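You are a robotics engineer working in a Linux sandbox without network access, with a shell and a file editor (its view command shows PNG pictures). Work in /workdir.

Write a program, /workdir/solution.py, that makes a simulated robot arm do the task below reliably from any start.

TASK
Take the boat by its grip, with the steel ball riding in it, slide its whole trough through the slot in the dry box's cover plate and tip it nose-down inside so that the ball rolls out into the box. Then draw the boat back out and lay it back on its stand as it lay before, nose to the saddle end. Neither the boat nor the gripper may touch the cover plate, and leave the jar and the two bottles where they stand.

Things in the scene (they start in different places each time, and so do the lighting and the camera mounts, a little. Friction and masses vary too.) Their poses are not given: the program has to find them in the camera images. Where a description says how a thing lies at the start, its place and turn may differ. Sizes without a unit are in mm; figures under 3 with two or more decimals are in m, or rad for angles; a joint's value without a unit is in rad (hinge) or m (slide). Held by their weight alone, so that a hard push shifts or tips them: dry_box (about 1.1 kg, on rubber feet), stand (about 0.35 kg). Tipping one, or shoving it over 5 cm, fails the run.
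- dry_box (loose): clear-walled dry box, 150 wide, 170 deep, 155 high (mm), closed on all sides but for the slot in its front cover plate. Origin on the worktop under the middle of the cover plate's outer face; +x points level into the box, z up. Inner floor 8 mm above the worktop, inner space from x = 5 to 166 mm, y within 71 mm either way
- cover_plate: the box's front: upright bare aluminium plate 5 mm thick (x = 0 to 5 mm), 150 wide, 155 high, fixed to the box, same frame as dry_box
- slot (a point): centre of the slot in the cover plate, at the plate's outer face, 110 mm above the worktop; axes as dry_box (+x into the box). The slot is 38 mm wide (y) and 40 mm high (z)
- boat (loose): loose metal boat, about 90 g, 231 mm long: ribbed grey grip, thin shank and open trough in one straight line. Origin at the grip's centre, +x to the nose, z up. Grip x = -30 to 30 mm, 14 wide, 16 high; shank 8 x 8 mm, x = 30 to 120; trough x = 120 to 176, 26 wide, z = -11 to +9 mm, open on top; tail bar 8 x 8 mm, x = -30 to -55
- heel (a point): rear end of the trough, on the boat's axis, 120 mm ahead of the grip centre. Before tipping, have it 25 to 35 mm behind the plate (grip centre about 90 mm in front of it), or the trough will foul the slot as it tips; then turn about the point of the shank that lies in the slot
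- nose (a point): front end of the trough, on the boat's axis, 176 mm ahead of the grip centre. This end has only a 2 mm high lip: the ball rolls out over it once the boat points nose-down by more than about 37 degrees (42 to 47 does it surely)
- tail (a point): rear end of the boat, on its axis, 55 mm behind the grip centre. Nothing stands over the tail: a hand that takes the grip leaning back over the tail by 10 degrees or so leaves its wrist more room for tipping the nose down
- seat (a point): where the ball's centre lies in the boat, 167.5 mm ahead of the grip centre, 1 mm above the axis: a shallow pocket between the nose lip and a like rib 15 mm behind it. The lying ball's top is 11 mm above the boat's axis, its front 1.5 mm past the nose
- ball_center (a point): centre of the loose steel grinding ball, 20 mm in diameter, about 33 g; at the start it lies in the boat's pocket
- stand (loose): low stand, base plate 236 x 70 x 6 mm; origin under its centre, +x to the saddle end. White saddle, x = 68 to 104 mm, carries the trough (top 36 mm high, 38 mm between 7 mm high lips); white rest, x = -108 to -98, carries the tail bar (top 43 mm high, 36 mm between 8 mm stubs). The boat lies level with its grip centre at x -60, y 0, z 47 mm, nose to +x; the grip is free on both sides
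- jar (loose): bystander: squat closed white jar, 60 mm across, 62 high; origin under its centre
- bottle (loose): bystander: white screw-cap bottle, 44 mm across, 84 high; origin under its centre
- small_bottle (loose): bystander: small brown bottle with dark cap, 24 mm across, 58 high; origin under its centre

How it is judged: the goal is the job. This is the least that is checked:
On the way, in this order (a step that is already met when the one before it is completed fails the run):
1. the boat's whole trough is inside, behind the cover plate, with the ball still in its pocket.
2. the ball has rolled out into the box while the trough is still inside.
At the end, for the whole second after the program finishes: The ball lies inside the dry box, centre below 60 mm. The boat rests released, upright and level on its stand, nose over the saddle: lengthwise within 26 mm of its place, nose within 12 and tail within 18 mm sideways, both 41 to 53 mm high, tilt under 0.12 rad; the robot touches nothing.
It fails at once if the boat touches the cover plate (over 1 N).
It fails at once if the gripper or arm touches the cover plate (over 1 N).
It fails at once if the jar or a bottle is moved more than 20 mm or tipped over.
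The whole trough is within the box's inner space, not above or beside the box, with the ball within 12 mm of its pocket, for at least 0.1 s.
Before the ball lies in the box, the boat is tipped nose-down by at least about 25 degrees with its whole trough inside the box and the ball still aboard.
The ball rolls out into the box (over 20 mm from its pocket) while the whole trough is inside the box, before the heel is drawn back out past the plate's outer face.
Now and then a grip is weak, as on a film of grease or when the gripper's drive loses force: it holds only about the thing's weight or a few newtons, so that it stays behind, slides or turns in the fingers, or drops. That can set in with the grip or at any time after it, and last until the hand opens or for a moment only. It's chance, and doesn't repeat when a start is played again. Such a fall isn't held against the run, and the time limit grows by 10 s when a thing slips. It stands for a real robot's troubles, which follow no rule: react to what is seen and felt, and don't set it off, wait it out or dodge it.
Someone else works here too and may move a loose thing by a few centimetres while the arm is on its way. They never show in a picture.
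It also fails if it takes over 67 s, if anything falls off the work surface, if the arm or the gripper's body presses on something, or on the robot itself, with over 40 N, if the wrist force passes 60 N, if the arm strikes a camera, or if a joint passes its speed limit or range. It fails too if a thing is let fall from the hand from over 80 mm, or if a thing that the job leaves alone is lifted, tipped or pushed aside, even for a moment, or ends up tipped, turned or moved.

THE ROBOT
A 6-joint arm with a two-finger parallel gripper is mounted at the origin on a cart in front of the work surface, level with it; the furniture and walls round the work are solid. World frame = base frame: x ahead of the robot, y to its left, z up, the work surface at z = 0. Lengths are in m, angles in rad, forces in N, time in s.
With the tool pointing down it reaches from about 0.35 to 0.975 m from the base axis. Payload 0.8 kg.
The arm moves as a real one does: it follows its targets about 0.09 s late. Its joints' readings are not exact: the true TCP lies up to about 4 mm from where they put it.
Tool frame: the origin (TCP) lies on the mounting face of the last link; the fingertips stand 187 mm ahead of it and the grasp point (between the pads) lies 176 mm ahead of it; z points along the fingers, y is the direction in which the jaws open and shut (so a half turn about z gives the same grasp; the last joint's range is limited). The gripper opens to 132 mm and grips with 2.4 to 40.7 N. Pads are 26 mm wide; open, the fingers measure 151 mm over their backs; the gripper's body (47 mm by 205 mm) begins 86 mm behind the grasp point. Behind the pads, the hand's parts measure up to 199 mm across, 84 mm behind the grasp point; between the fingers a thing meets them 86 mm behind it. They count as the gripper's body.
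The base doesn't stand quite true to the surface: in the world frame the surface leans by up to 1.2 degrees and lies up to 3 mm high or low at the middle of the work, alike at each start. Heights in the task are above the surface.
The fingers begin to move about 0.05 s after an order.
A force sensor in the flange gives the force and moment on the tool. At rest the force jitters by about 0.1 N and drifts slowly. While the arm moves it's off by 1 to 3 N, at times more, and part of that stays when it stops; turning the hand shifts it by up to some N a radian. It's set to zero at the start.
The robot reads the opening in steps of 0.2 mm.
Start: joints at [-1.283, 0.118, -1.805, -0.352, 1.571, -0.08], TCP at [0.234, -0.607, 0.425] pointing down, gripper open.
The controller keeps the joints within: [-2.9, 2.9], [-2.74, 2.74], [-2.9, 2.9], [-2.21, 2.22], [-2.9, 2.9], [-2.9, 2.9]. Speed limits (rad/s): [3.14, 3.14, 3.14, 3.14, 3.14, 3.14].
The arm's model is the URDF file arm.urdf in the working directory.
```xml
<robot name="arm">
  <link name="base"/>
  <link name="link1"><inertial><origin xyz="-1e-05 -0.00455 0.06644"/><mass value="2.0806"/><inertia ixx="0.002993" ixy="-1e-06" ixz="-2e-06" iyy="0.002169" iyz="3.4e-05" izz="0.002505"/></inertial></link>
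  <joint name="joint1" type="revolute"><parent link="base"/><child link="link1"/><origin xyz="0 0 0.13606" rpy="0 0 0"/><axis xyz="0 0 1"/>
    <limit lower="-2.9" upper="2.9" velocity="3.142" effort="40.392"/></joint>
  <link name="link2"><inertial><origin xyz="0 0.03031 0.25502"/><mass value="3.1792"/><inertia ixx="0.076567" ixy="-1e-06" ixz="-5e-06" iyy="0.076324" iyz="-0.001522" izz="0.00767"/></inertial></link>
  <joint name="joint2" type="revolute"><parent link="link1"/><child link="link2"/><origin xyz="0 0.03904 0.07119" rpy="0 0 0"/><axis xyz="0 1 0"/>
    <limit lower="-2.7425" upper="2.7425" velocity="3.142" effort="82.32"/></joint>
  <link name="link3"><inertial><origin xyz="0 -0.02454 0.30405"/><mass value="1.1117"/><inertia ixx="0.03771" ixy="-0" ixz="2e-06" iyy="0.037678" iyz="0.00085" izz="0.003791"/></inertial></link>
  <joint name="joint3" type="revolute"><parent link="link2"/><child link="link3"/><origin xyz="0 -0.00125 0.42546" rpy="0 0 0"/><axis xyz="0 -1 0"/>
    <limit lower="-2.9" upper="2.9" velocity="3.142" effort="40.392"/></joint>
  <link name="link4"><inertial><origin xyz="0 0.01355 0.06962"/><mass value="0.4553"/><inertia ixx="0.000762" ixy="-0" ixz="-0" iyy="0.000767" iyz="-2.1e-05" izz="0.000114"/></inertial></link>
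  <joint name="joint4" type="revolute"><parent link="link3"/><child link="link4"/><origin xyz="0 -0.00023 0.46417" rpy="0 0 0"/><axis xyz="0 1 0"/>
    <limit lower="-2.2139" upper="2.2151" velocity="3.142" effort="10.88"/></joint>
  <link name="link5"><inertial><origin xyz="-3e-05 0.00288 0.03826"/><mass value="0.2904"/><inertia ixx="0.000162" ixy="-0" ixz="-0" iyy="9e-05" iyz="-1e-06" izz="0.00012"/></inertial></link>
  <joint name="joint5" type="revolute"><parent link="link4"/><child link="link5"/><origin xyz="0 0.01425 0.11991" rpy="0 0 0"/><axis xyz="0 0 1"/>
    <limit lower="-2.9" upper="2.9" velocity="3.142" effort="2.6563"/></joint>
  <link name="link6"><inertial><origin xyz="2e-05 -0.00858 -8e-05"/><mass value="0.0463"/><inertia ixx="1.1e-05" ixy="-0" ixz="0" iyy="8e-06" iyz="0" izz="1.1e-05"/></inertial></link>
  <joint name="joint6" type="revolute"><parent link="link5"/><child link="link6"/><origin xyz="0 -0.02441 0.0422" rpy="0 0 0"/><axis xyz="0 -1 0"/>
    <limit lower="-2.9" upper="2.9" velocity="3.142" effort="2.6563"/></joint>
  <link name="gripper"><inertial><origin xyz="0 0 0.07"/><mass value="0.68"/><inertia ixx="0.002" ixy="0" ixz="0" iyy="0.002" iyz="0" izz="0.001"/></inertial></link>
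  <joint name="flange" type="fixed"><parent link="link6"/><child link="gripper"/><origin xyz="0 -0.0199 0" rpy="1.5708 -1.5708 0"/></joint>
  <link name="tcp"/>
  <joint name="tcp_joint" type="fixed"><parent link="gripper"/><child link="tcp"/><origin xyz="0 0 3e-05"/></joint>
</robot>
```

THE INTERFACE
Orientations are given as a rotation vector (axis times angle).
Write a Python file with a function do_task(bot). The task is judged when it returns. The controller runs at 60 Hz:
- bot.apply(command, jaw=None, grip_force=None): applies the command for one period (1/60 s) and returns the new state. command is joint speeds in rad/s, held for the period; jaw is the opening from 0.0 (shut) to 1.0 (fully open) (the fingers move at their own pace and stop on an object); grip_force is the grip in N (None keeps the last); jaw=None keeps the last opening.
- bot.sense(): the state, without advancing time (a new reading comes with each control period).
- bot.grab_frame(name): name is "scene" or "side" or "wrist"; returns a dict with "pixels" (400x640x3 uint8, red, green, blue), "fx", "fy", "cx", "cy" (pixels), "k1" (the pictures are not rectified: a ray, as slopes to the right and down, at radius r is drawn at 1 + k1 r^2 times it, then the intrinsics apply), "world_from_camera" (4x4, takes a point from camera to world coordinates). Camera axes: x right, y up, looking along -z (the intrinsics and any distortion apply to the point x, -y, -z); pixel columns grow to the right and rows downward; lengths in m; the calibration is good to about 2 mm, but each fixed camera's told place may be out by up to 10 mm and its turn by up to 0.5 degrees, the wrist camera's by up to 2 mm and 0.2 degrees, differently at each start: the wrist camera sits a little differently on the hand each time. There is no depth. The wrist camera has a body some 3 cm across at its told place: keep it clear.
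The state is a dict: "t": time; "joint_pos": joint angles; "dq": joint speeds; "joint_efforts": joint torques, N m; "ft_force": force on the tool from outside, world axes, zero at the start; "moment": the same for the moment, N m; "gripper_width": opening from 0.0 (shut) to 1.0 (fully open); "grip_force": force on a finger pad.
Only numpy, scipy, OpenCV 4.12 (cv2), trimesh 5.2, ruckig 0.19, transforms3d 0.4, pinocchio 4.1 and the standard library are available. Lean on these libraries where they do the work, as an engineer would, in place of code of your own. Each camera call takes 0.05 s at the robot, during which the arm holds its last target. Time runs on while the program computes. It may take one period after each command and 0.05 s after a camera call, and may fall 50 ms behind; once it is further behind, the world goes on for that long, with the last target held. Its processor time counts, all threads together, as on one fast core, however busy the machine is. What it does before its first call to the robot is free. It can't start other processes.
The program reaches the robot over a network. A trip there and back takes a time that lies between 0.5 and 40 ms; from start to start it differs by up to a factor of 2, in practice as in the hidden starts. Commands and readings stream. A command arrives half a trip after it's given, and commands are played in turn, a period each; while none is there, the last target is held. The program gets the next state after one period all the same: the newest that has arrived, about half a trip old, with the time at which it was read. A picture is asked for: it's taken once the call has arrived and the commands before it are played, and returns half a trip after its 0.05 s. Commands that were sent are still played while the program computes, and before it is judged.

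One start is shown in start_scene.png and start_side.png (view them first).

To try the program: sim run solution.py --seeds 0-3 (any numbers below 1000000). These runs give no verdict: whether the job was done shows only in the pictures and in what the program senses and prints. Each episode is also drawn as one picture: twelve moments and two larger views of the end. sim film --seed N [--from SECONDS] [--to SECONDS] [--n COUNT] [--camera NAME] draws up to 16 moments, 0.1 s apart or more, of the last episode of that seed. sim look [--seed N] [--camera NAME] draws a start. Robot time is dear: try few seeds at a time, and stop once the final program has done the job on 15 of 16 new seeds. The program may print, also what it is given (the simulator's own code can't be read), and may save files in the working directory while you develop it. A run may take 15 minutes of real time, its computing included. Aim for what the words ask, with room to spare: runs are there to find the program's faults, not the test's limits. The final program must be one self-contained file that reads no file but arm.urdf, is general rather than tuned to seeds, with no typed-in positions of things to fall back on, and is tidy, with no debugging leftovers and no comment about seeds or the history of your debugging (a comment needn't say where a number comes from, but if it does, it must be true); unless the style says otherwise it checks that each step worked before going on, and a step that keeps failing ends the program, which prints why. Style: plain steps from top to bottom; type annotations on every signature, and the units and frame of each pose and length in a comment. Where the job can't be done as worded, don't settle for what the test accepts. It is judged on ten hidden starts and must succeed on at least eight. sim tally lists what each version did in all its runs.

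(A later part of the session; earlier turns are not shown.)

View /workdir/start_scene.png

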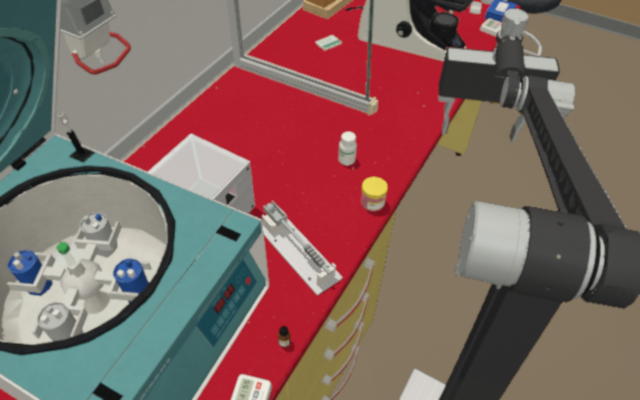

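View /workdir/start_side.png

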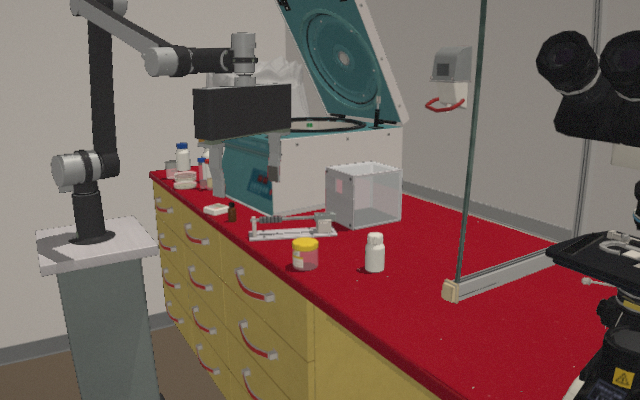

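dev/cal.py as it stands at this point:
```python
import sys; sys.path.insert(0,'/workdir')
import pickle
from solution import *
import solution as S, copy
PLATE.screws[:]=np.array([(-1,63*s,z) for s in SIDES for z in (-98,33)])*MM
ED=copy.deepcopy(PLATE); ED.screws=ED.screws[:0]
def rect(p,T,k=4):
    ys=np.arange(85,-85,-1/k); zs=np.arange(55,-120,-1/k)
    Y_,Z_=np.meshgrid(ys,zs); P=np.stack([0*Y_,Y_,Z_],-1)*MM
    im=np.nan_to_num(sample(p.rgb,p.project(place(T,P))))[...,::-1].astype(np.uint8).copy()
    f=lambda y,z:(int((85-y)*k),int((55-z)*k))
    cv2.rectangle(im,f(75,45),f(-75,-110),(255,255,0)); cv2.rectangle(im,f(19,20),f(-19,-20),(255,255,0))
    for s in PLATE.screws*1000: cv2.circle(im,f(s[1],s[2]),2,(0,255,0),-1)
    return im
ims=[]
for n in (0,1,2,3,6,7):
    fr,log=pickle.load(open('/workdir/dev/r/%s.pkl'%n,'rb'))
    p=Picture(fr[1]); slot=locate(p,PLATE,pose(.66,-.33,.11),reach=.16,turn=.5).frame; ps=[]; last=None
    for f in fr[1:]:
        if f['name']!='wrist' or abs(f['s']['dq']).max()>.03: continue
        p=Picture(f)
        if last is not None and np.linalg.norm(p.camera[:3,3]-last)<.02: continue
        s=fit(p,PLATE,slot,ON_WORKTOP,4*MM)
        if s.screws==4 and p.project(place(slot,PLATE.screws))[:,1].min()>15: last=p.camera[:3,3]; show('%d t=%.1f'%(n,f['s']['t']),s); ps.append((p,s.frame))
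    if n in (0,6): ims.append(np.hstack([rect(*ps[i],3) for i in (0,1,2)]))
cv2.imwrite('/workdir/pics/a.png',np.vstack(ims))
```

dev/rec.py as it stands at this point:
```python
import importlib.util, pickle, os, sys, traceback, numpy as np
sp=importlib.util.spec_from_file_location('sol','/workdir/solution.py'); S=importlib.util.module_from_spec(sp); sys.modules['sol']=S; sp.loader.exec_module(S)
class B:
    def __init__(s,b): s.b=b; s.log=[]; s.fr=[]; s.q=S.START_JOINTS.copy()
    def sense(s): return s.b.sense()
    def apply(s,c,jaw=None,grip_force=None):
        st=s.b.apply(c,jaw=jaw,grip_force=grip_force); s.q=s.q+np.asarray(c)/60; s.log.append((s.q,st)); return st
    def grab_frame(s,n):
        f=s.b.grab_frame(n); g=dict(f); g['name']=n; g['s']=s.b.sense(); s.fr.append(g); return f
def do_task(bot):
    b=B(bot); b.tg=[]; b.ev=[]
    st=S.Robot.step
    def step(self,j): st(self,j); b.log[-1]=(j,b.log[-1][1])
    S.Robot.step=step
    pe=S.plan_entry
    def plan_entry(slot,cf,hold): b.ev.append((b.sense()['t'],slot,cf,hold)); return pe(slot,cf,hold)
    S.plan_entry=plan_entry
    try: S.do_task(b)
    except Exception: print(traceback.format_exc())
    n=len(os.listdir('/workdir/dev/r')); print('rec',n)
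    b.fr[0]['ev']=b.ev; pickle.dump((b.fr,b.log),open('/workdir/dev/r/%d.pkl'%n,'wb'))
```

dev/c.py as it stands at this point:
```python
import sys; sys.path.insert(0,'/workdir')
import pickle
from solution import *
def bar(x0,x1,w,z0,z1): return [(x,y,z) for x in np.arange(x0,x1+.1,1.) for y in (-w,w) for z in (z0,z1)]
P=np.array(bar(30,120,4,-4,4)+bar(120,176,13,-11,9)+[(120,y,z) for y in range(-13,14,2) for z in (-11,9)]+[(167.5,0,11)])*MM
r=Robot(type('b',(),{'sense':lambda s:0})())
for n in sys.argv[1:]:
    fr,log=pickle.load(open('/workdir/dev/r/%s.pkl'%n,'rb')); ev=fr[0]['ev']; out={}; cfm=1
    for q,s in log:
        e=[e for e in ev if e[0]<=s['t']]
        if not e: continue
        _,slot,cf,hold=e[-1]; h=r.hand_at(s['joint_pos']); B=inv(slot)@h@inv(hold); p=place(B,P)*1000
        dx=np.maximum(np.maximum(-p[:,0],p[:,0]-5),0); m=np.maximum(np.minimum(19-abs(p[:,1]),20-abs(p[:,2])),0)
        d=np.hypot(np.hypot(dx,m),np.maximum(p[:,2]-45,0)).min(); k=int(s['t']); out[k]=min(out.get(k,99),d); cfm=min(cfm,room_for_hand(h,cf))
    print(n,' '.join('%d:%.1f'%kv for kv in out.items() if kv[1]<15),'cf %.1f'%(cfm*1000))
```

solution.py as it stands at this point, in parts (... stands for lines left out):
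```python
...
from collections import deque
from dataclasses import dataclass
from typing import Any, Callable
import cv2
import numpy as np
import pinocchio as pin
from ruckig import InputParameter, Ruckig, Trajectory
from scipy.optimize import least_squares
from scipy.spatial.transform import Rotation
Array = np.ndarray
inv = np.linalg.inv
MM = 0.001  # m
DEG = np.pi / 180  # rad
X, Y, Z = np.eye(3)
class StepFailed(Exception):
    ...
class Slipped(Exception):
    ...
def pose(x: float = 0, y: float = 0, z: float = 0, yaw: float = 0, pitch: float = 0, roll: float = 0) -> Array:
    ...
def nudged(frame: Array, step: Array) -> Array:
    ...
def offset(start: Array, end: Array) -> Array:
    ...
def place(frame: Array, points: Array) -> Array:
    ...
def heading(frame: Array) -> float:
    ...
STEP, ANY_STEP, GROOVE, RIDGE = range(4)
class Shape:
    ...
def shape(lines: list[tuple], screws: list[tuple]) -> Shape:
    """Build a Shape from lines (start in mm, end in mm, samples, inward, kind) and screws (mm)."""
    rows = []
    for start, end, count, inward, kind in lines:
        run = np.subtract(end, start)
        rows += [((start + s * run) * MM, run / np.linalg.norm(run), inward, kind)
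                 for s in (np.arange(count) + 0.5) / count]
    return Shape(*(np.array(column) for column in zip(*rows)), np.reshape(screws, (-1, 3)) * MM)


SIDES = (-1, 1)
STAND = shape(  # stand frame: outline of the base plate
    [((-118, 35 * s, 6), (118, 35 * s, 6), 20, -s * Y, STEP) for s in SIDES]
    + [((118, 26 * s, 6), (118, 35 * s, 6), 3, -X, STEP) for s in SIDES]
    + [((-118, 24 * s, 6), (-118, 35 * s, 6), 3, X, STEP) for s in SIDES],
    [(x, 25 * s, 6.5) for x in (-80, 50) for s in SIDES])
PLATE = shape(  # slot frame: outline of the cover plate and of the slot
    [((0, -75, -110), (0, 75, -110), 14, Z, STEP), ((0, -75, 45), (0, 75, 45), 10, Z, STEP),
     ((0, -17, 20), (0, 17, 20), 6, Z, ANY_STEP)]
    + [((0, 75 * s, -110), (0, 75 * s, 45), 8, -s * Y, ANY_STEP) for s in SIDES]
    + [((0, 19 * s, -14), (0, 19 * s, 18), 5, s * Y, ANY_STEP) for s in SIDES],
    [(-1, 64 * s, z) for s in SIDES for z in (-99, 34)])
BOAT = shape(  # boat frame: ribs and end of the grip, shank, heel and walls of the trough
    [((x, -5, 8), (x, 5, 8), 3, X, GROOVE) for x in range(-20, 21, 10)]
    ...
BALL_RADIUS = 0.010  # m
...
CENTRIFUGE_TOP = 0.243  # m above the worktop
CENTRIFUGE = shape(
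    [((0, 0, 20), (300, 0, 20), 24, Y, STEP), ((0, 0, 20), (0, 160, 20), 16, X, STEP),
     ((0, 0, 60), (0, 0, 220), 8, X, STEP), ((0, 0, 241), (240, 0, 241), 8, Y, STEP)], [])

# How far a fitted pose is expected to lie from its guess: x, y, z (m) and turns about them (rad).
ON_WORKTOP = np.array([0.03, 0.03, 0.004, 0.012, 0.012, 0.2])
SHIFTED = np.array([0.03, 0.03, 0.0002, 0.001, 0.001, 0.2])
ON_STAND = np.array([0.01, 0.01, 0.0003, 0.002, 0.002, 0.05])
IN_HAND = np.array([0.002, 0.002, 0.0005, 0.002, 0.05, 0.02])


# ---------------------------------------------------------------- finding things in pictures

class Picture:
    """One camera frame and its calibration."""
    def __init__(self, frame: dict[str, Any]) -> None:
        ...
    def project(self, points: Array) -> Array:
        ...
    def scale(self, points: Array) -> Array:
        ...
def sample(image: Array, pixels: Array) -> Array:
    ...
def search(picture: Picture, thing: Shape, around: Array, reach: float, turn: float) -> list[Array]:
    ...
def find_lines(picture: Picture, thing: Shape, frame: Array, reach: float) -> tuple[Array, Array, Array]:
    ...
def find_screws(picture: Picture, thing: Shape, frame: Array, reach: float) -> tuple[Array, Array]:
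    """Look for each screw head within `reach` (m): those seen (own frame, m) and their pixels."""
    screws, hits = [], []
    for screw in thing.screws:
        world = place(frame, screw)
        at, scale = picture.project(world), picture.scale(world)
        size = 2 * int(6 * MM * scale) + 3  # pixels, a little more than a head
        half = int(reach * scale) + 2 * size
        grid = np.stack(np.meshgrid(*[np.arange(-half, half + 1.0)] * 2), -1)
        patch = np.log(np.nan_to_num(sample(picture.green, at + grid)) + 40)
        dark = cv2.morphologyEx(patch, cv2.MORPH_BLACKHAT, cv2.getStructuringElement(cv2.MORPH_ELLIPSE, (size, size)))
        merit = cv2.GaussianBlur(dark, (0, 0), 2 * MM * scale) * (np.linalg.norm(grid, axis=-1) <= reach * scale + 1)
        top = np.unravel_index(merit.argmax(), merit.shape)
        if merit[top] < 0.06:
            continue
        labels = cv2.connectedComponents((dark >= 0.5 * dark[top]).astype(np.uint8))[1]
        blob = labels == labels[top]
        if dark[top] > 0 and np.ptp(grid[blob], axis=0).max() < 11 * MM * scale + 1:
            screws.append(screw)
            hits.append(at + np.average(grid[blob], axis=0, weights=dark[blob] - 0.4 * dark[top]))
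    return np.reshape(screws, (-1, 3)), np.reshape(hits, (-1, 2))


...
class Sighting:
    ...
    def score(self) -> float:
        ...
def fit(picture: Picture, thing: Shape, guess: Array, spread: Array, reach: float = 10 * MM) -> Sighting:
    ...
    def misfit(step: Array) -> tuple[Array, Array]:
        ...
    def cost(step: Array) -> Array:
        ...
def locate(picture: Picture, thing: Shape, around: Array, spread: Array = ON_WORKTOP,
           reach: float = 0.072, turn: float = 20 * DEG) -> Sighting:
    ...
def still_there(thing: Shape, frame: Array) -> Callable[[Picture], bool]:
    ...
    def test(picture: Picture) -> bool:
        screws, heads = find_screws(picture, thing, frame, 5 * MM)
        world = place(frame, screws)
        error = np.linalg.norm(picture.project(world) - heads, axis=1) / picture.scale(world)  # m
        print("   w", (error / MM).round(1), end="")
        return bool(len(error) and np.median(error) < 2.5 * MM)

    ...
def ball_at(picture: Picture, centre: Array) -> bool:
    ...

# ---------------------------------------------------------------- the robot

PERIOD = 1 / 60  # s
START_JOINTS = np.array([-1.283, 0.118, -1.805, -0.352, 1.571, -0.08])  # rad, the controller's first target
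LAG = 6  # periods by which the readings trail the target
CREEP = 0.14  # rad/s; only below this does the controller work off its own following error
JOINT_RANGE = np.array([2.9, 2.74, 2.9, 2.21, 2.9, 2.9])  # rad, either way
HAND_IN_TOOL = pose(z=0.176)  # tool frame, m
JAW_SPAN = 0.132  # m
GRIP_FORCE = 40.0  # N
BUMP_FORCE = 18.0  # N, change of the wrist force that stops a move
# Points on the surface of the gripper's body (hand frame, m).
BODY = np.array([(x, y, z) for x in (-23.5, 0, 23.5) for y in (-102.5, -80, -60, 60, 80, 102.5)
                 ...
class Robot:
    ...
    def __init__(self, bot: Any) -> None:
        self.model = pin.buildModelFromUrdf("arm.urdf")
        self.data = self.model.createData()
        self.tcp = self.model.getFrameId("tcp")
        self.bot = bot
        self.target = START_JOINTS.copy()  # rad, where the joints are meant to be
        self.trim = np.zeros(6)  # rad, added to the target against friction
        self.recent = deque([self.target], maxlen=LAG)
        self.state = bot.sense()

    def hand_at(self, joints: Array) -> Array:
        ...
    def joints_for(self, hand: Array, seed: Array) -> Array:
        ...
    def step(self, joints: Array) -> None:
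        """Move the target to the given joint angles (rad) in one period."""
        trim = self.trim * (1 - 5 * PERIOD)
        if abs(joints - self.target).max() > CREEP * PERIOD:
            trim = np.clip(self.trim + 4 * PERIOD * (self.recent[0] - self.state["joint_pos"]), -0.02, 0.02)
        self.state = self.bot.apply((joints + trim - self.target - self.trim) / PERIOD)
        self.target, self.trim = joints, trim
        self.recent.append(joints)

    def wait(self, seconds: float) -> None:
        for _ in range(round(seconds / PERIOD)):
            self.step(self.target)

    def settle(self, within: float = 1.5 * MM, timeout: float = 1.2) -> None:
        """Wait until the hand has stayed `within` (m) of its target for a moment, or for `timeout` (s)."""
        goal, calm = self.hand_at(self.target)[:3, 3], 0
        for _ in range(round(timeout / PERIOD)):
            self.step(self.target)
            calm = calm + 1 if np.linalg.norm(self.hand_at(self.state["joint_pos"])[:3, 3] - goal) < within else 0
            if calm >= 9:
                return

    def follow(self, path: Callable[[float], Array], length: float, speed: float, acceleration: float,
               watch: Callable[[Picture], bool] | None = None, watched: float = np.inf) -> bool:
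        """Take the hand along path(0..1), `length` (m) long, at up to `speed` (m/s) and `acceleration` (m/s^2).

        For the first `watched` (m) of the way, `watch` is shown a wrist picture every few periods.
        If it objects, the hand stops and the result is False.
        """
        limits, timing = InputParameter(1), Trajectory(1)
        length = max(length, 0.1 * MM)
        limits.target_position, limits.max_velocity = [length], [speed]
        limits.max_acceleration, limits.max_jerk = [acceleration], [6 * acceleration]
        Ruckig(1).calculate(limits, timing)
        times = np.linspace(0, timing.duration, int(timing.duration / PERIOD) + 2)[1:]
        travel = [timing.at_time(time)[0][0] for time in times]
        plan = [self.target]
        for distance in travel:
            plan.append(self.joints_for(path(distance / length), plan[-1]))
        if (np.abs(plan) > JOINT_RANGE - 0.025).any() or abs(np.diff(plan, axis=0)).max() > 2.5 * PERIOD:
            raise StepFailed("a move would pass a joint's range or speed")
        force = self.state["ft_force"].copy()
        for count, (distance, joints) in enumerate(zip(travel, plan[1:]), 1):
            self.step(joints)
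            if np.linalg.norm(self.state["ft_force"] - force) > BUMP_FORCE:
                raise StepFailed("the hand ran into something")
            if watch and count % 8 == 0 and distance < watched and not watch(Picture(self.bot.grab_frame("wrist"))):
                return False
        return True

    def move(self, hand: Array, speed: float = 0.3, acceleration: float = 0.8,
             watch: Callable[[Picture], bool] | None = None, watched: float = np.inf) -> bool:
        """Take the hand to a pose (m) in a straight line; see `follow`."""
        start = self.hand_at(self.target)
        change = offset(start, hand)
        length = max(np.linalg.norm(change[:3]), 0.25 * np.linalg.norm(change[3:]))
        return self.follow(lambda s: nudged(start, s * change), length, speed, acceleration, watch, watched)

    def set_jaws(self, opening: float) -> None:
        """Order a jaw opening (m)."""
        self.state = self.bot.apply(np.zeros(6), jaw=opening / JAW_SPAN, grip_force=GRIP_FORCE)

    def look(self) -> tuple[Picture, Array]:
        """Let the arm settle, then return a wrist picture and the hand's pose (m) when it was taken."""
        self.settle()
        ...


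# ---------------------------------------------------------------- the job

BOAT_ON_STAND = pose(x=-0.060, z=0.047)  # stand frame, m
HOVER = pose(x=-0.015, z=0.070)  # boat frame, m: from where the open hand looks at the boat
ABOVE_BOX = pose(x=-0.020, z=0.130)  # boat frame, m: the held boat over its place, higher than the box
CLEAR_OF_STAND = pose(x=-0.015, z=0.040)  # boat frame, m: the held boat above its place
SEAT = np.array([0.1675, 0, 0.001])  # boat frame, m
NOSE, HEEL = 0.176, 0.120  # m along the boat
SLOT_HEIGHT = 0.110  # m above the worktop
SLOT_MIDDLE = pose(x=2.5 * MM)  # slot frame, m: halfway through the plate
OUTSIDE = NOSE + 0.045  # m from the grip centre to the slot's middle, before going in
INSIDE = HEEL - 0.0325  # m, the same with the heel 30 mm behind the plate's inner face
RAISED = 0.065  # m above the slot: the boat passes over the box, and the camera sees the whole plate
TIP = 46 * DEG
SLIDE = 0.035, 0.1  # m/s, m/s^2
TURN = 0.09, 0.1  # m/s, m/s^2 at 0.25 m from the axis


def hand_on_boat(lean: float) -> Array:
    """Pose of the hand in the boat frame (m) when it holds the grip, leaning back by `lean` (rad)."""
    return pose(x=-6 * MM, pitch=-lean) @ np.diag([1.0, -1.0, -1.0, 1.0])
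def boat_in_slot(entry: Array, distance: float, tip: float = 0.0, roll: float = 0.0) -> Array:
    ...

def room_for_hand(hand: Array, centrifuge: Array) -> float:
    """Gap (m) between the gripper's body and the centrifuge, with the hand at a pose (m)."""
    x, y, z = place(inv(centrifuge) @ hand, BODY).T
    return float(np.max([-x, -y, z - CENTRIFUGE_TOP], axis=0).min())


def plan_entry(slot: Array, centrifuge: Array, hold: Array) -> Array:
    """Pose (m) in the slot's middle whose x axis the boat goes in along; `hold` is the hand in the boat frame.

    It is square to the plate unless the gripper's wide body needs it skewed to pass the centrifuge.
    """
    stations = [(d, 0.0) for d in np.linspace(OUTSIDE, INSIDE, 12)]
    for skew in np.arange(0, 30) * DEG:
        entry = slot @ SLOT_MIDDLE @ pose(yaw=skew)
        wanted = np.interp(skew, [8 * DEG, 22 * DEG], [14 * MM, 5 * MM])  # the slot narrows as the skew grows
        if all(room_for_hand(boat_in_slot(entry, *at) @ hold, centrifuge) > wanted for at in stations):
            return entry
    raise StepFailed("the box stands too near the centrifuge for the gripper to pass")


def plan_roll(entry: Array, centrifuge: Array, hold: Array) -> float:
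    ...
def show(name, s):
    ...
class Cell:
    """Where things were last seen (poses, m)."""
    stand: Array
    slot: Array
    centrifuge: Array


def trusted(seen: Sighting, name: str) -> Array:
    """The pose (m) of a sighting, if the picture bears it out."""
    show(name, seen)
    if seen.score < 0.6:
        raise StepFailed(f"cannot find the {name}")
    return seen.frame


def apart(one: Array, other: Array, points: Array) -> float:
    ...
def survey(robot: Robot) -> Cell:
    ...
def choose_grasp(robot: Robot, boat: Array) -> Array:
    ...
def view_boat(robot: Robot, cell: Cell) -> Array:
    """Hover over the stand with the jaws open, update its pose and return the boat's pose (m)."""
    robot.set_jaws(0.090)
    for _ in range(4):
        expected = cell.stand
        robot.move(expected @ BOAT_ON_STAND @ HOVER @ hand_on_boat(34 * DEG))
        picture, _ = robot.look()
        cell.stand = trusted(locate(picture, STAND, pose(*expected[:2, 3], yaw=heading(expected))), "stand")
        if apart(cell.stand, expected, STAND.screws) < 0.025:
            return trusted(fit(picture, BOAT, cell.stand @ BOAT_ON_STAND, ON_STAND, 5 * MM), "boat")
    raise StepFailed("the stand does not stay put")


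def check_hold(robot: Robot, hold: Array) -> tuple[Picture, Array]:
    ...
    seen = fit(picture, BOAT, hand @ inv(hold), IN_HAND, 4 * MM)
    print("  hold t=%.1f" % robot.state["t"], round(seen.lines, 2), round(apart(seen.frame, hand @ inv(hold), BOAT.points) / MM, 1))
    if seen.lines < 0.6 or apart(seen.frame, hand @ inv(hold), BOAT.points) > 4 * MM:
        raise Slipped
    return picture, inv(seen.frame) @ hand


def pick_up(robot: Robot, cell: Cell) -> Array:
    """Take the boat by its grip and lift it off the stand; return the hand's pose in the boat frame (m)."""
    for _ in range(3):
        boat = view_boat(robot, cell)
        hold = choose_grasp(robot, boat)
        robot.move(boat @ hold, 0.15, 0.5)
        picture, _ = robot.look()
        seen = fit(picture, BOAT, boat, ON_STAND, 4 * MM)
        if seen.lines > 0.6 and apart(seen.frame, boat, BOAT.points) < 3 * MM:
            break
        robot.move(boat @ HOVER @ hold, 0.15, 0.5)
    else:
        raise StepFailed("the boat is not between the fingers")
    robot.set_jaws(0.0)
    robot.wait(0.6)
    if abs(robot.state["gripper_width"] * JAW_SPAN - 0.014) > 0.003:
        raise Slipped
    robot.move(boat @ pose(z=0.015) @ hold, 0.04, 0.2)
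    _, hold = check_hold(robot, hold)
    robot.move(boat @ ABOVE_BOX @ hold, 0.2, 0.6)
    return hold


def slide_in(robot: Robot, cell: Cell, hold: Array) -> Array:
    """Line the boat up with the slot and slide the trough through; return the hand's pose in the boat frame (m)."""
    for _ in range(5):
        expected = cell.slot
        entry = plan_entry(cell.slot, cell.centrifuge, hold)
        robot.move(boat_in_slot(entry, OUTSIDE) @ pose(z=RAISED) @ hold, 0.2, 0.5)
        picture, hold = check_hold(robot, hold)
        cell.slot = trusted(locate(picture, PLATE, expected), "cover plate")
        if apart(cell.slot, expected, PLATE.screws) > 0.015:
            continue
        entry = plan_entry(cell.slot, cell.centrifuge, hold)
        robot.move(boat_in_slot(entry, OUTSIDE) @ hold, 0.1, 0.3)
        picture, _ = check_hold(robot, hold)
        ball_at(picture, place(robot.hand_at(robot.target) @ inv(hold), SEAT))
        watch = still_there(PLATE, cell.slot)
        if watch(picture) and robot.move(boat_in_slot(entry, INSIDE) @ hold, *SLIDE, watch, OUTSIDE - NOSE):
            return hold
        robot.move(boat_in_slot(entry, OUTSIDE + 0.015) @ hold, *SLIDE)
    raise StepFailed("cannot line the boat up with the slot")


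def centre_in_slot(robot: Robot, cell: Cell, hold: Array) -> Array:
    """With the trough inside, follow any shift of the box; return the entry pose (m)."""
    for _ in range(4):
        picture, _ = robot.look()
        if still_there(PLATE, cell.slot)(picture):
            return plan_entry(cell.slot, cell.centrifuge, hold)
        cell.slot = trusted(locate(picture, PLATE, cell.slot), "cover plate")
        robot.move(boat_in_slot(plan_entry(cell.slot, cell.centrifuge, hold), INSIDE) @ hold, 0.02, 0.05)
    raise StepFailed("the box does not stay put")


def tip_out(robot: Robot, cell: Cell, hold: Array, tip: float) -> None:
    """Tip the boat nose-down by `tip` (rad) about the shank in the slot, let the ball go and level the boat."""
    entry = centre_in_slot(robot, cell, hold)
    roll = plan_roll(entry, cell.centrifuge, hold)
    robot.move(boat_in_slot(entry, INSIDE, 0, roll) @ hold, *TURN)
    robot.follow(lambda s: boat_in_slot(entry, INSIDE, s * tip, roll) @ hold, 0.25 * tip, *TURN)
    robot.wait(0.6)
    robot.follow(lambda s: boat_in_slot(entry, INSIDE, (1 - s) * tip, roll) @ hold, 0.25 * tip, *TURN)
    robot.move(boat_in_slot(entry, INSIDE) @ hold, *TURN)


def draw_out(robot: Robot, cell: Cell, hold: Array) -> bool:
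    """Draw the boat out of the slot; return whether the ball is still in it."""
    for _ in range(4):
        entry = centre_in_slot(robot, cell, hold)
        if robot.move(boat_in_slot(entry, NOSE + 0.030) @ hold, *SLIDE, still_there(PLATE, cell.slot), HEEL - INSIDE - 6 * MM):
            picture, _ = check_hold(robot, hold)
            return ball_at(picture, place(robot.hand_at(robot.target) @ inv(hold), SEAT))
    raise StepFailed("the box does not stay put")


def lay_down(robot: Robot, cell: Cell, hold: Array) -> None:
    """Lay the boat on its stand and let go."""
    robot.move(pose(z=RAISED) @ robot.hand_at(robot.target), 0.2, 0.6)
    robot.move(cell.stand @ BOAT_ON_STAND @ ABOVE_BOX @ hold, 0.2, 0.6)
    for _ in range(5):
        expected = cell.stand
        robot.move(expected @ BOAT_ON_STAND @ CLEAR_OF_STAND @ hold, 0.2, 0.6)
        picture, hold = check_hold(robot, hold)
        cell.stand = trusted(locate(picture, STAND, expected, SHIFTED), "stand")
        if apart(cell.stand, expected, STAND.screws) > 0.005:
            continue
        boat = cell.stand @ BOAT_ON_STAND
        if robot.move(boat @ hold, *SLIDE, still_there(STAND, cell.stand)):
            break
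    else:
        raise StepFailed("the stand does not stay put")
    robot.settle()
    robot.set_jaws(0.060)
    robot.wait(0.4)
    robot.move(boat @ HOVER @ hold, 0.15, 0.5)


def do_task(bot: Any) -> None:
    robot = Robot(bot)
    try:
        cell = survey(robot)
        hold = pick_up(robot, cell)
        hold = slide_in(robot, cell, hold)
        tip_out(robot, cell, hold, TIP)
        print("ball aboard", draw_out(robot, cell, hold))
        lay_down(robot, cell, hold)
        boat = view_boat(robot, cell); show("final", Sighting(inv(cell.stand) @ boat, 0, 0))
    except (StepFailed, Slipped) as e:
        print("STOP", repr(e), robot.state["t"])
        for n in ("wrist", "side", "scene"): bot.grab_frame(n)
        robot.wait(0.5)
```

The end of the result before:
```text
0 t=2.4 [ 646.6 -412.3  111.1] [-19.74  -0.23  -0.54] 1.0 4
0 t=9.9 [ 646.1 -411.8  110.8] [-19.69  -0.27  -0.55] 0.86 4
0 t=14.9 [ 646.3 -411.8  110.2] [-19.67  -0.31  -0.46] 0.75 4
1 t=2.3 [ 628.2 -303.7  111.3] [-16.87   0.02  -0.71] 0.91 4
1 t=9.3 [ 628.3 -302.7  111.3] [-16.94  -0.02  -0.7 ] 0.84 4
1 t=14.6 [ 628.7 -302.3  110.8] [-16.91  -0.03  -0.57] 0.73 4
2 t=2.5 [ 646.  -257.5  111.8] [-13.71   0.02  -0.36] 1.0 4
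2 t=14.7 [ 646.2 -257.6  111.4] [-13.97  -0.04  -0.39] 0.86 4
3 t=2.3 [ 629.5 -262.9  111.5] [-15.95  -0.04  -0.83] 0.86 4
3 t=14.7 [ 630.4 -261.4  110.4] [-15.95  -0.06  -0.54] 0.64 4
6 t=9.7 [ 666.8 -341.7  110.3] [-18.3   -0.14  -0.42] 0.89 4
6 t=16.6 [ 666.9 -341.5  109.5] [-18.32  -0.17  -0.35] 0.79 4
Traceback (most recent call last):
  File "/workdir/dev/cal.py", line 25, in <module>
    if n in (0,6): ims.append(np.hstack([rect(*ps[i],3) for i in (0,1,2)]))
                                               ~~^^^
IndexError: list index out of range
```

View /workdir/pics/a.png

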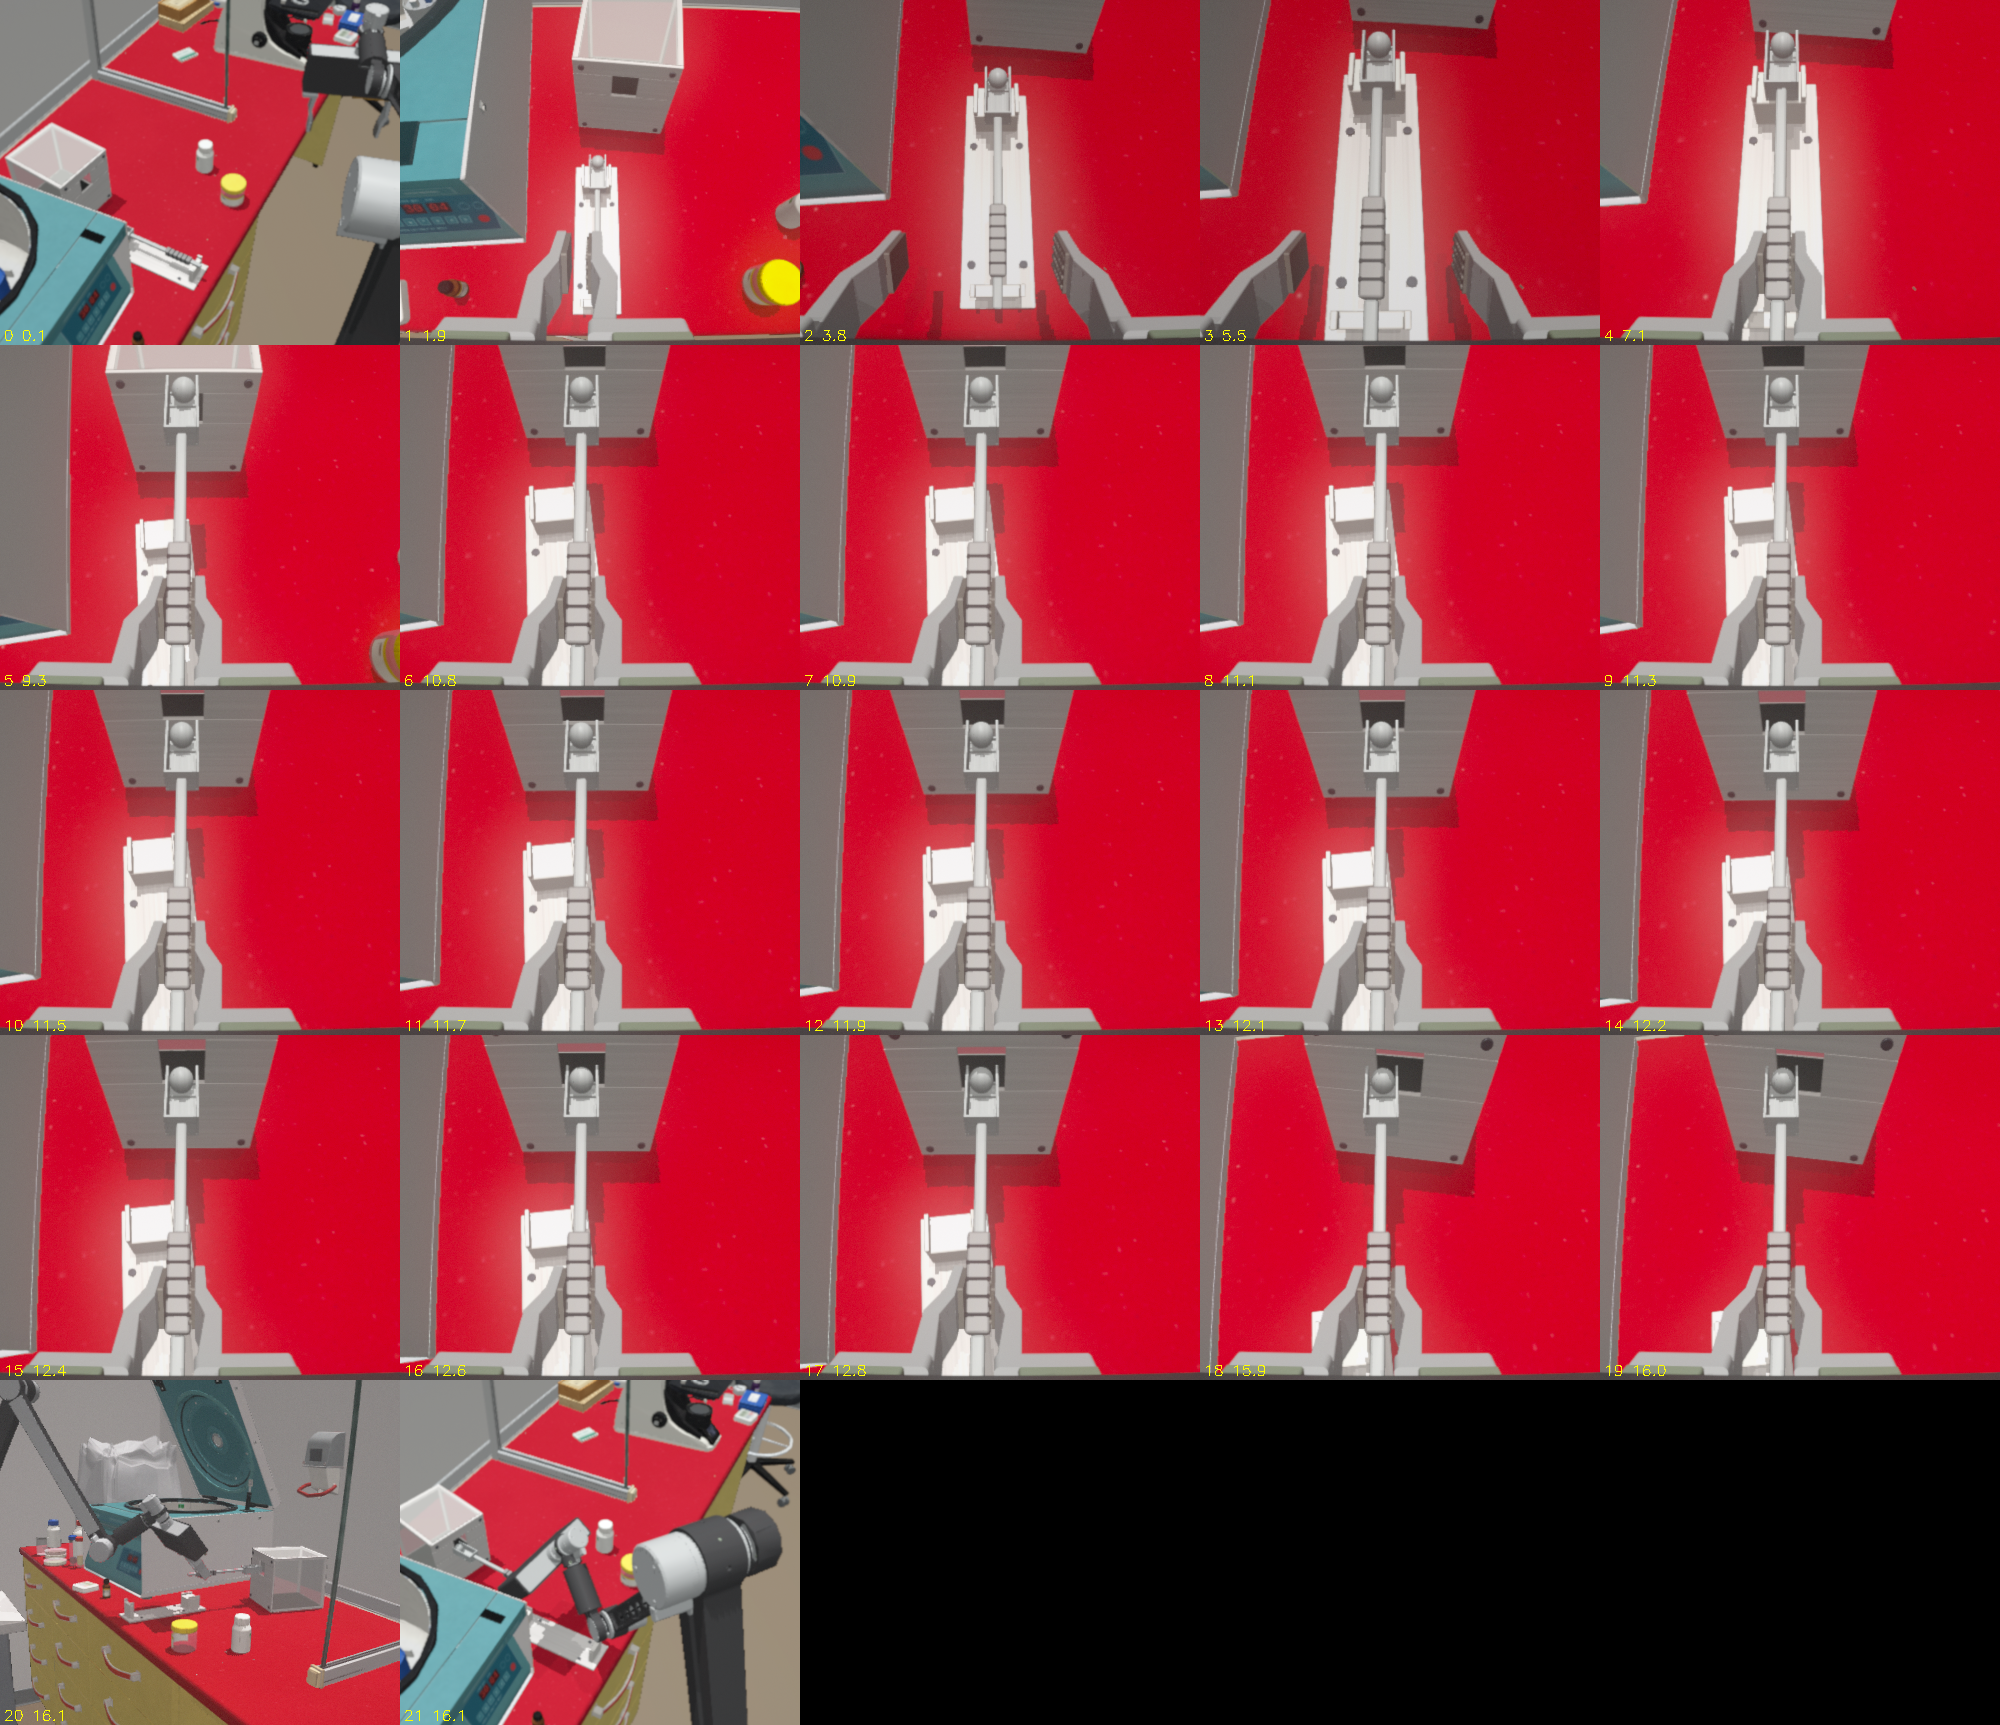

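```bash
cd /workdir; python3 - <<'E'
s=open('solution.py').read()
def rep(a,b):
    global s
    assert a in s,a
    s=s.replace(a,b)
def between(a,b,new):
    global s
    i=s.index(a); j=s.index(b,i); s=s[:i]+new+s[j:]
rep('[(-1, 64 * s, z) for s in SIDES for z in (-99, 34)]','[(-1, 63 * s, z) for s in SIDES for z in (-98, 33)]')
rep('''        self.recent = deque''','''        self.sense_of_travel = np.zeros(6)  # -1 to 1, the way each joint last went
        self.recent = deque''')
rep('''JOINT_RANGE =''','''FRICTION = np.array([1.5, 4.0, 3.5, 1.2, 0.0, 0.0]) * 1e-3  # rad by which dry friction holds each joint back
JOINT_RANGE =''')
rep('''        self.state = self.bot.apply((joints + trim''','''        travel = np.clip(self.sense_of_travel + np.clip((joints - self.target) / 2e-4, -0.4, 0.4), -1, 1)
        trim += FRICTION * (travel - self.sense_of_travel)
        self.state = self.bot.apply((joints + trim''')
rep('self.target, self.trim = joints, trim','self.target, self.trim, self.sense_of_travel = joints, trim, travel')
rep('within: float = 1.5 * MM, timeout: float = 1.2','within: float = 2.5 * MM, timeout: float = 1.0')
rep('calm >= 9','calm >= 8')
rep('count % 8 == 0','count % 3 == 0')
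rep('''        length = max(length, 0.1 * MM)
''','''        if length < 0.01 * MM:
            return True
''')
rep('''    def set_jaws(self, opening: float) -> None:
        """Order a jaw opening (m)."""''','''    def set_jaws(self, opening: float, force: float = GRIP_FORCE) -> None:
        """Order a jaw opening (m) and grip force (N)."""''')
rep('grip_force=GRIP_FORCE)','grip_force=force)')
rep('''        world = place(frame, screw)
        at, scale = picture.project(world), picture.scale(world)
''','''        world = place(frame, screw)
        at, scale = picture.project(world), picture.scale(world)
        if at.min() < 6 * MM * scale:
            continue
''')
rep('''        print("   w", (error / MM).round(1), end="")
''','''        if not (len(error) and np.median(error) < 1.2 * MM): print("   w", (error / MM).round(1))
''')
rep('''IN_HAND = np''','''SWUNG = np.array([0.005, 0.002, 0.005, 0.01, 0.1, 0.03])
IN_HAND = np''')
between('def pick_up','def do_task','''def pick_up(robot: Robot, cell: Cell) -> Array:
    """Close the hand on the boat's grip; return the hand's pose in the boat frame (m)."""
    for _ in range(4):
        boat = view_boat(robot, cell)
        grasp = boat @ choose_grasp(robot, boat)
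        robot.move(grasp, 0.12, 0.4)
        picture, _ = robot.look()
        seen = fit(picture, BOAT, boat, ON_STAND, 4 * MM)
        if seen.lines > 0.6 and apart(seen.frame, boat, BOAT.points) < 3 * MM:
            robot.set_jaws(0.0)
            robot.wait(0.6)
            if holding(robot):
                return inv(seen.frame) @ robot.hand_at(robot.state["joint_pos"])
        let_go(robot)
    raise StepFailed("cannot get the boat's grip between the fingers")


def holding(robot: Robot) -> bool:
    """Whether the jaws stand as wide as the boat's grip."""
    return abs(robot.state["gripper_width"] * JAW_SPAN - GRIP_WIDTH) < 3 * MM


def let_go(robot: Robot) -> None:
    """Open the jaws and rise clear of the boat."""
    robot.set_jaws(OPEN)
    robot.wait(0.4)
    robot.move(pose(z=0.05) @ robot.hand_at(robot.target), 0.2, 0.6)


def lift(robot: Robot, hold: Array) -> Array:
    """Lift the boat a little, see that it came along, then raise it; return the hand's pose in the boat frame (m)."""
    boat = robot.hand_at(robot.target) @ inv(hold)
    robot.move(boat @ pose(z=0.015) @ hold, 0.04, 0.2)
    _, hold = check_hold(robot, hold)
    robot.move(boat @ ABOVE_BOX @ hold, 0.2, 0.6)
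    return hold


def ball_aboard(robot: Robot, picture: Picture, hold: Array) -> bool:
    """Whether a picture just taken shows the ball in the held boat; `hold` is the hand in the boat frame (m)."""
    return ball_at(picture, place(robot.hand_at(robot.state["joint_pos"]) @ inv(hold), SEAT))


def line_up(robot: Robot, cell: Cell, hold: Array) -> Array:
    """Measure the plate from close by and bring the nose before the slot; return the hand in the boat frame (m)."""
    for _ in range(4):
        expected = cell.slot
        robot.move(boat_in_slot(plan_entry(cell, hold), OUTSIDE) @ pose(z=RAISED) @ hold, 0.2, 0.5)
        picture, hold = check_hold(robot, hold)
        cell.slot = trusted(locate(picture, PLATE, expected), "cover plate")
        if apart(cell.slot, expected, PLATE.screws) < 0.015:
            robot.move(boat_in_slot(plan_entry(cell, hold), OUTSIDE) @ hold, 0.1, 0.3)
            picture, _ = check_hold(robot, hold)
            ball_aboard(robot, picture, hold)
            return hold
    raise StepFailed("the box does not stay put")


def follow_box(robot: Robot, cell: Cell, hold: Array) -> None:
    """If the box has been moved, find it again and put the boat back on the slot's axis."""
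    for _ in range(4):
        picture, hand = robot.look()
        if still_there(PLATE, cell.slot)(picture):
            return
        cell.slot = trusted(locate(picture, PLATE, cell.slot, SHIFTED), "cover plate", 0.45)
        entry, boat = plan_entry(cell, hold), hand @ inv(hold)
        distance = -(inv(entry) @ boat)[0, 3]  # m
        if distance > NOSE - 0.010:  # the nose is not safely through: back away before going sideways
            back = max(NOSE + 0.025 - distance, 0)
            robot.move(boat @ pose(x=-back) @ hold, *SLIDE)
            distance += back
        robot.move(boat_in_slot(entry, distance) @ hold, *SLIDE)
    raise StepFailed("the box does not stay put")


def slide(robot: Robot, cell: Cell, hold: Array, goal: float, watch_until: float) -> None:
    """Slide the boat along the slot's axis, watching the plate for the first part of the way.

    `goal` and `watch_until` are distances (m) from the grip centre to the slot's middle.
    """
    for _ in range(4):
        follow_box(robot, cell, hold)
        entry = plan_entry(cell, hold)
        distance = -(inv(entry) @ robot.hand_at(robot.target) @ inv(hold))[0, 3]
        watched = (watch_until - distance) * np.sign(goal - distance)
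        if robot.move(boat_in_slot(entry, goal) @ hold, *SLIDE, still_there(PLATE, cell.slot), watched):
            return
    raise StepFailed("the box does not stay put")


def tip_out(robot: Robot, cell: Cell, hold: Array, tip: float) -> None:
    """Tip the boat nose-down by `tip` (rad) about the shank in the slot, let the ball go and level the boat."""
    follow_box(robot, cell, hold)
    entry = plan_entry(cell, hold)
    roll = plan_roll(entry, cell.centrifuge, hold)
    robot.move(boat_in_slot(entry, INSIDE) @ hold, *SLIDE)
    robot.move(boat_in_slot(entry, INSIDE, 0, roll) @ hold, *TURN)
    robot.follow(lambda s: boat_in_slot(entry, INSIDE, s * tip, roll) @ hold, 0.25 * tip, *TURN)
    robot.wait(0.6)
    robot.follow(lambda s: boat_in_slot(entry, INSIDE, (1 - s) * tip, roll) @ hold, 0.25 * tip, *TURN)
    robot.move(boat_in_slot(entry, INSIDE) @ hold, *TURN)


def lay_down(robot: Robot, cell: Cell, hold: Array) -> None:
    """Carry the boat to its stand and lower it into place."""
    hand = robot.hand_at(robot.target)
    above = cell.stand @ BOAT_ON_STAND @ ABOVE_BOX @ hold
    robot.move(pose(z=above[2, 3] - hand[2, 3]) @ hand, 0.2, 0.6)
    robot.move(above, 0.2, 0.6)
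    check_hold(robot, hold)
    for _ in range(5):
        expected = cell.stand
        robot.move(expected @ BOAT_ON_STAND @ CLEAR_OF_STAND @ hold, 0.15, 0.5)
        picture, hold = check_hold(robot, hold)
        cell.stand = trusted(locate(picture, STAND, expected, SHIFTED), "stand")
        if apart(cell.stand, expected, STAND.screws) > 0.005:
            continue
        if robot.move(cell.stand @ BOAT_ON_STAND @ hold, *SLIDE, still_there(STAND, cell.stand), 0.025):
            robot.settle(1.0 * MM)
            return
    raise StepFailed("the stand does not stay put")


def find_swung_boat(robot: Robot, hold: Array) -> Array:
    """Pose (m) of a boat that has turned in the fingers; `hold` is the hand in the boat frame before that."""
    picture, hand = robot.look()
    pads = hand @ inv(hold) @ pose(x=hold[0, 3])
    guesses = [pads @ pose(pitch=swing) @ pose(x=-hold[0, 3], z=-drop)
               for swing in np.arange(0, 91, 6) * DEG for drop in (0, 0.012)]
    seen = max((fit(picture, BOAT, guess, SWUNG, 6 * MM) for guess in guesses), key=lambda one: one.lines)
    if not holding(robot):
        raise StepFailed("the boat has dropped from the hand")
    return trusted(seen, "boat in the hand", 0.4)


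def set_down_swung_boat(robot: Robot, cell: Cell, hold: Array) -> None:
    """Rest the drooping trough on the saddle and lower the grip round it, so that the boat turns back level."""
    place_on_stand = cell.stand @ BOAT_ON_STAND

    def hand_for(droop: float) -> Array:
        """Pose of the hand (m) when the boat leans on the saddle's front edge by `droop` (rad)."""
        leaning = place_on_stand @ SADDLE_EDGE @ pose(pitch=droop) @ inv(SADDLE_EDGE)
        out = place_on_stand @ hold
        out[:3, 3] = place(leaning, pads)
        return out

    for _ in range(4):
        boat, hand = find_swung_boat(robot, hold), robot.hand_at(robot.target)
        pads = (inv(boat) @ hand)[:3, 3]  # boat frame, m
        swing = max(offset(hand @ inv(hold), boat)[4], 0.0)  # rad
        gap = hand_for(swing)[:3, 3] - hand[:3, 3]
        print("swing", swing / DEG, pads / MM, gap / MM)
        if np.linalg.norm(gap[:2]) < 0.015:
            break
        over = pose(z=0.06) @ hand_for(swing)
        robot.move(pose(z=max(over[2, 3] - hand[2, 3], 0)) @ hand, 0.12, 0.4)
        robot.move(over, 0.12, 0.3)
    robot.move(hand_for(swing), 0.05, 0.2)
    robot.set_jaws(0.0, 10.0)
    robot.follow(lambda s: hand_for((1 - s) * swing), NOSE * swing, 0.08, 0.2)
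    robot.settle()


''')
between('def do_task','        for n in','''def do_job(robot: Robot) -> None:
    cell = survey(robot)
    poured = False
    for _ in range(4):
        hold = pick_up(robot, cell)
        try:
            hold = lift(robot, hold)
            for tip in TIPS:
                if poured:
                    break
                hold = line_up(robot, cell, hold)
                slide(robot, cell, hold, INSIDE, watch_until=NOSE - 0.025)
                tip_out(robot, cell, hold, tip)
                slide(robot, cell, hold, NOSE + 0.030, watch_until=HEEL - 0.006)
                picture, _ = check_hold(robot, hold)
                poured = not ball_aboard(robot, picture, hold)
            lay_down(robot, cell, hold)
        except Slipped:
            print("slipped", robot.state["t"])
            set_down_swung_boat(robot, cell, hold)
        let_go(robot)
        if poured:
            boat = view_boat(robot, cell); show("final", Sighting(inv(cell.stand) @ boat, 0, 0))
            if apart(boat, cell.stand @ BOAT_ON_STAND, BOAT.points) < 0.008:
                return


def do_task(bot: Any) -> None:
    robot = Robot(bot)
    try:
        do_job(robot)
    except StepFailed as e:
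        print("STOP", repr(e), robot.state["t"])
''')
rep('''def trusted(seen: Sighting, name: str) ->''','''def trusted(seen: Sighting, name: str, least: float = 0.6) ->''')
rep('seen.score < 0.6','seen.score < least')
rep('def plan_entry(slot: Array, centrifuge: Array, hold: Array)','def plan_entry(cell: "Cell", hold: Array)')
rep('entry = slot @ SLOT_MIDDLE','entry = cell.slot @ SLOT_MIDDLE')
rep('boat_in_slot(entry, *at) @ hold, centrifuge)','boat_in_slot(entry, *at) @ hold, cell.centrifuge)')
rep('robot.set_jaws(0.090)','robot.set_jaws(OPEN)')
rep('TIP = 46 * DEG\n','''TIP = 45 * DEG
TIPS = TIP, 48 * DEG
GRIP_WIDTH, OPEN = 0.014, 0.090  # m
SADDLE_EDGE = pose(x=0.164, z=-0.011)  # boat frame, m: where the saddle's front edge meets the trough
''')
rep('SLIDE = 0.035, 0.1','SLIDE = 0.04, 0.1')
rep('CLEAR_OF_STAND = pose(x=-0.015, z=0.040)','CLEAR_OF_STAND = pose(x=-0.010, z=0.030)')
open('solution.py','w').write(s)
r=open('dev/rec.py').read()
r=r.replace("def plan_entry(slot,cf,hold): b.ev.append((b.sense()['t'],slot,cf,hold)); return pe(slot,cf,hold)","def plan_entry(c,hold): b.ev.append((b.sense()['t'],c.slot,c.centrifuge,hold)); return pe(c,hold)")
r=r.replace("g=dict(f);","g=dict(f); s.k=getattr(s,'k',0)+1;")
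open('dev/rec.py','w').write(r)
E
cat > dev/cal.py <<'E'
import sys; sys.path.insert(0,'/workdir')
import pickle
from solution import *
for n in (0,1,2,3,6,7):
    fr,log=pickle.load(open('/workdir/dev/r/%s.pkl'%n,'rb'))
    p=Picture(fr[2]); slot=locate(p,STAND,pose(.48,-.3,0,-.2),reach=.12,turn=.4).frame
    pts,h,nr=find_lines(p,STAND,slot,3*MM); e=((p.project(place(slot,pts))-h)*nr).sum(1); print('edge',e[:40].mean().round(2),e[40:].round(1))
    obs=[[] for _ in range(4)]
    for f in fr[1:]:
        if f['name']!='wrist' or abs(f['s']['dq']).max()>.03: continue
        p=Picture(f); sc,h=find_screws(p,STAND,slot,2*MM)
        for a,b in zip(sc,h):
            if 12<b[1]<325: obs[np.linalg.norm(STAND.screws-a,axis=1).argmin()].append((p,b))
    P=np.array([least_squares(lambda x:np.concatenate([p.project(place(slot,x))-b for p,b in o]),s,loss='cauchy',f_scale=.5).x for o,s in zip(obs,STAND.screws)])*1000
    print(n,P.round(1).tolist(),[len(o) for o in obs])
E
python3 dev/cal.py
```

```text
edge 0.24 [0.4 0.4 0.4 0.3 0.3 0.3 2.6 2.6 2.5 2.5 2.5 2.5]
0 [[-79.8, -25.1, 5.2], [-80.1, 25.0, 8.4], [49.6, -25.1, 6.5], [48.7, 25.2, 7.4]] [6, 4, 9, 14]
edge 0.29 [0.3 0.4 0.2 0.  0.3 0.3 0.4 0.4 0.5 0.2 1.  1. ]
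1 [[-79.9, -24.7, 8.9], [-80.7, 24.4, 13.7], [48.2, -24.7, 8.3], [48.4, 25.6, 7.6]] [4, 4, 11, 11]
edge 0.29 [0.2 0.4 0.3 0.  0.1 0.1 2.1 2.1 2.1 2.  2.  2. ]
2 [[-79.9, -25.1, 7.7], [-79.3, 26.0, 0.9], [51.4, -25.3, 3.2], [50.6, 25.5, 4.1]] [3, 6, 8, 10]
edge 0.23 [0.4 0.4 0.  0.1 0.1 1.4 1.  0.7 1.9 1.9 1.9]
3 [[-79.4, -25.2, 2.5], [-79.1, 26.1, -0.0], [50.8, -25.1, 4.3], [50.7, 25.7, 4.2]] [4, 5, 10, 10]
edge 0.5 [ 0.3  0.4  0.3  0.2  0.  -0.   2.9  2.9  2.9  3.   2.9  2.9]
6 [[-79.8, -26.2, 5.7], [-80.0, 25.1, 7.4], [48.4, -24.8, 8.6], [48.5, 25.4, 8.4]] [10, 8, 17, 17]
edge 0.36 [ 0.4  0.4  0.3 -0.5  0.2  0.3  1.6  1.   2.4  2.4  2.3]
7 [[-80.6, -23.6, 15.2], [-81.2, 23.2, 19.7], [50.5, -25.2, 4.8], [48.8, 25.1, 6.9]] [6, 3, 17, 10]
```

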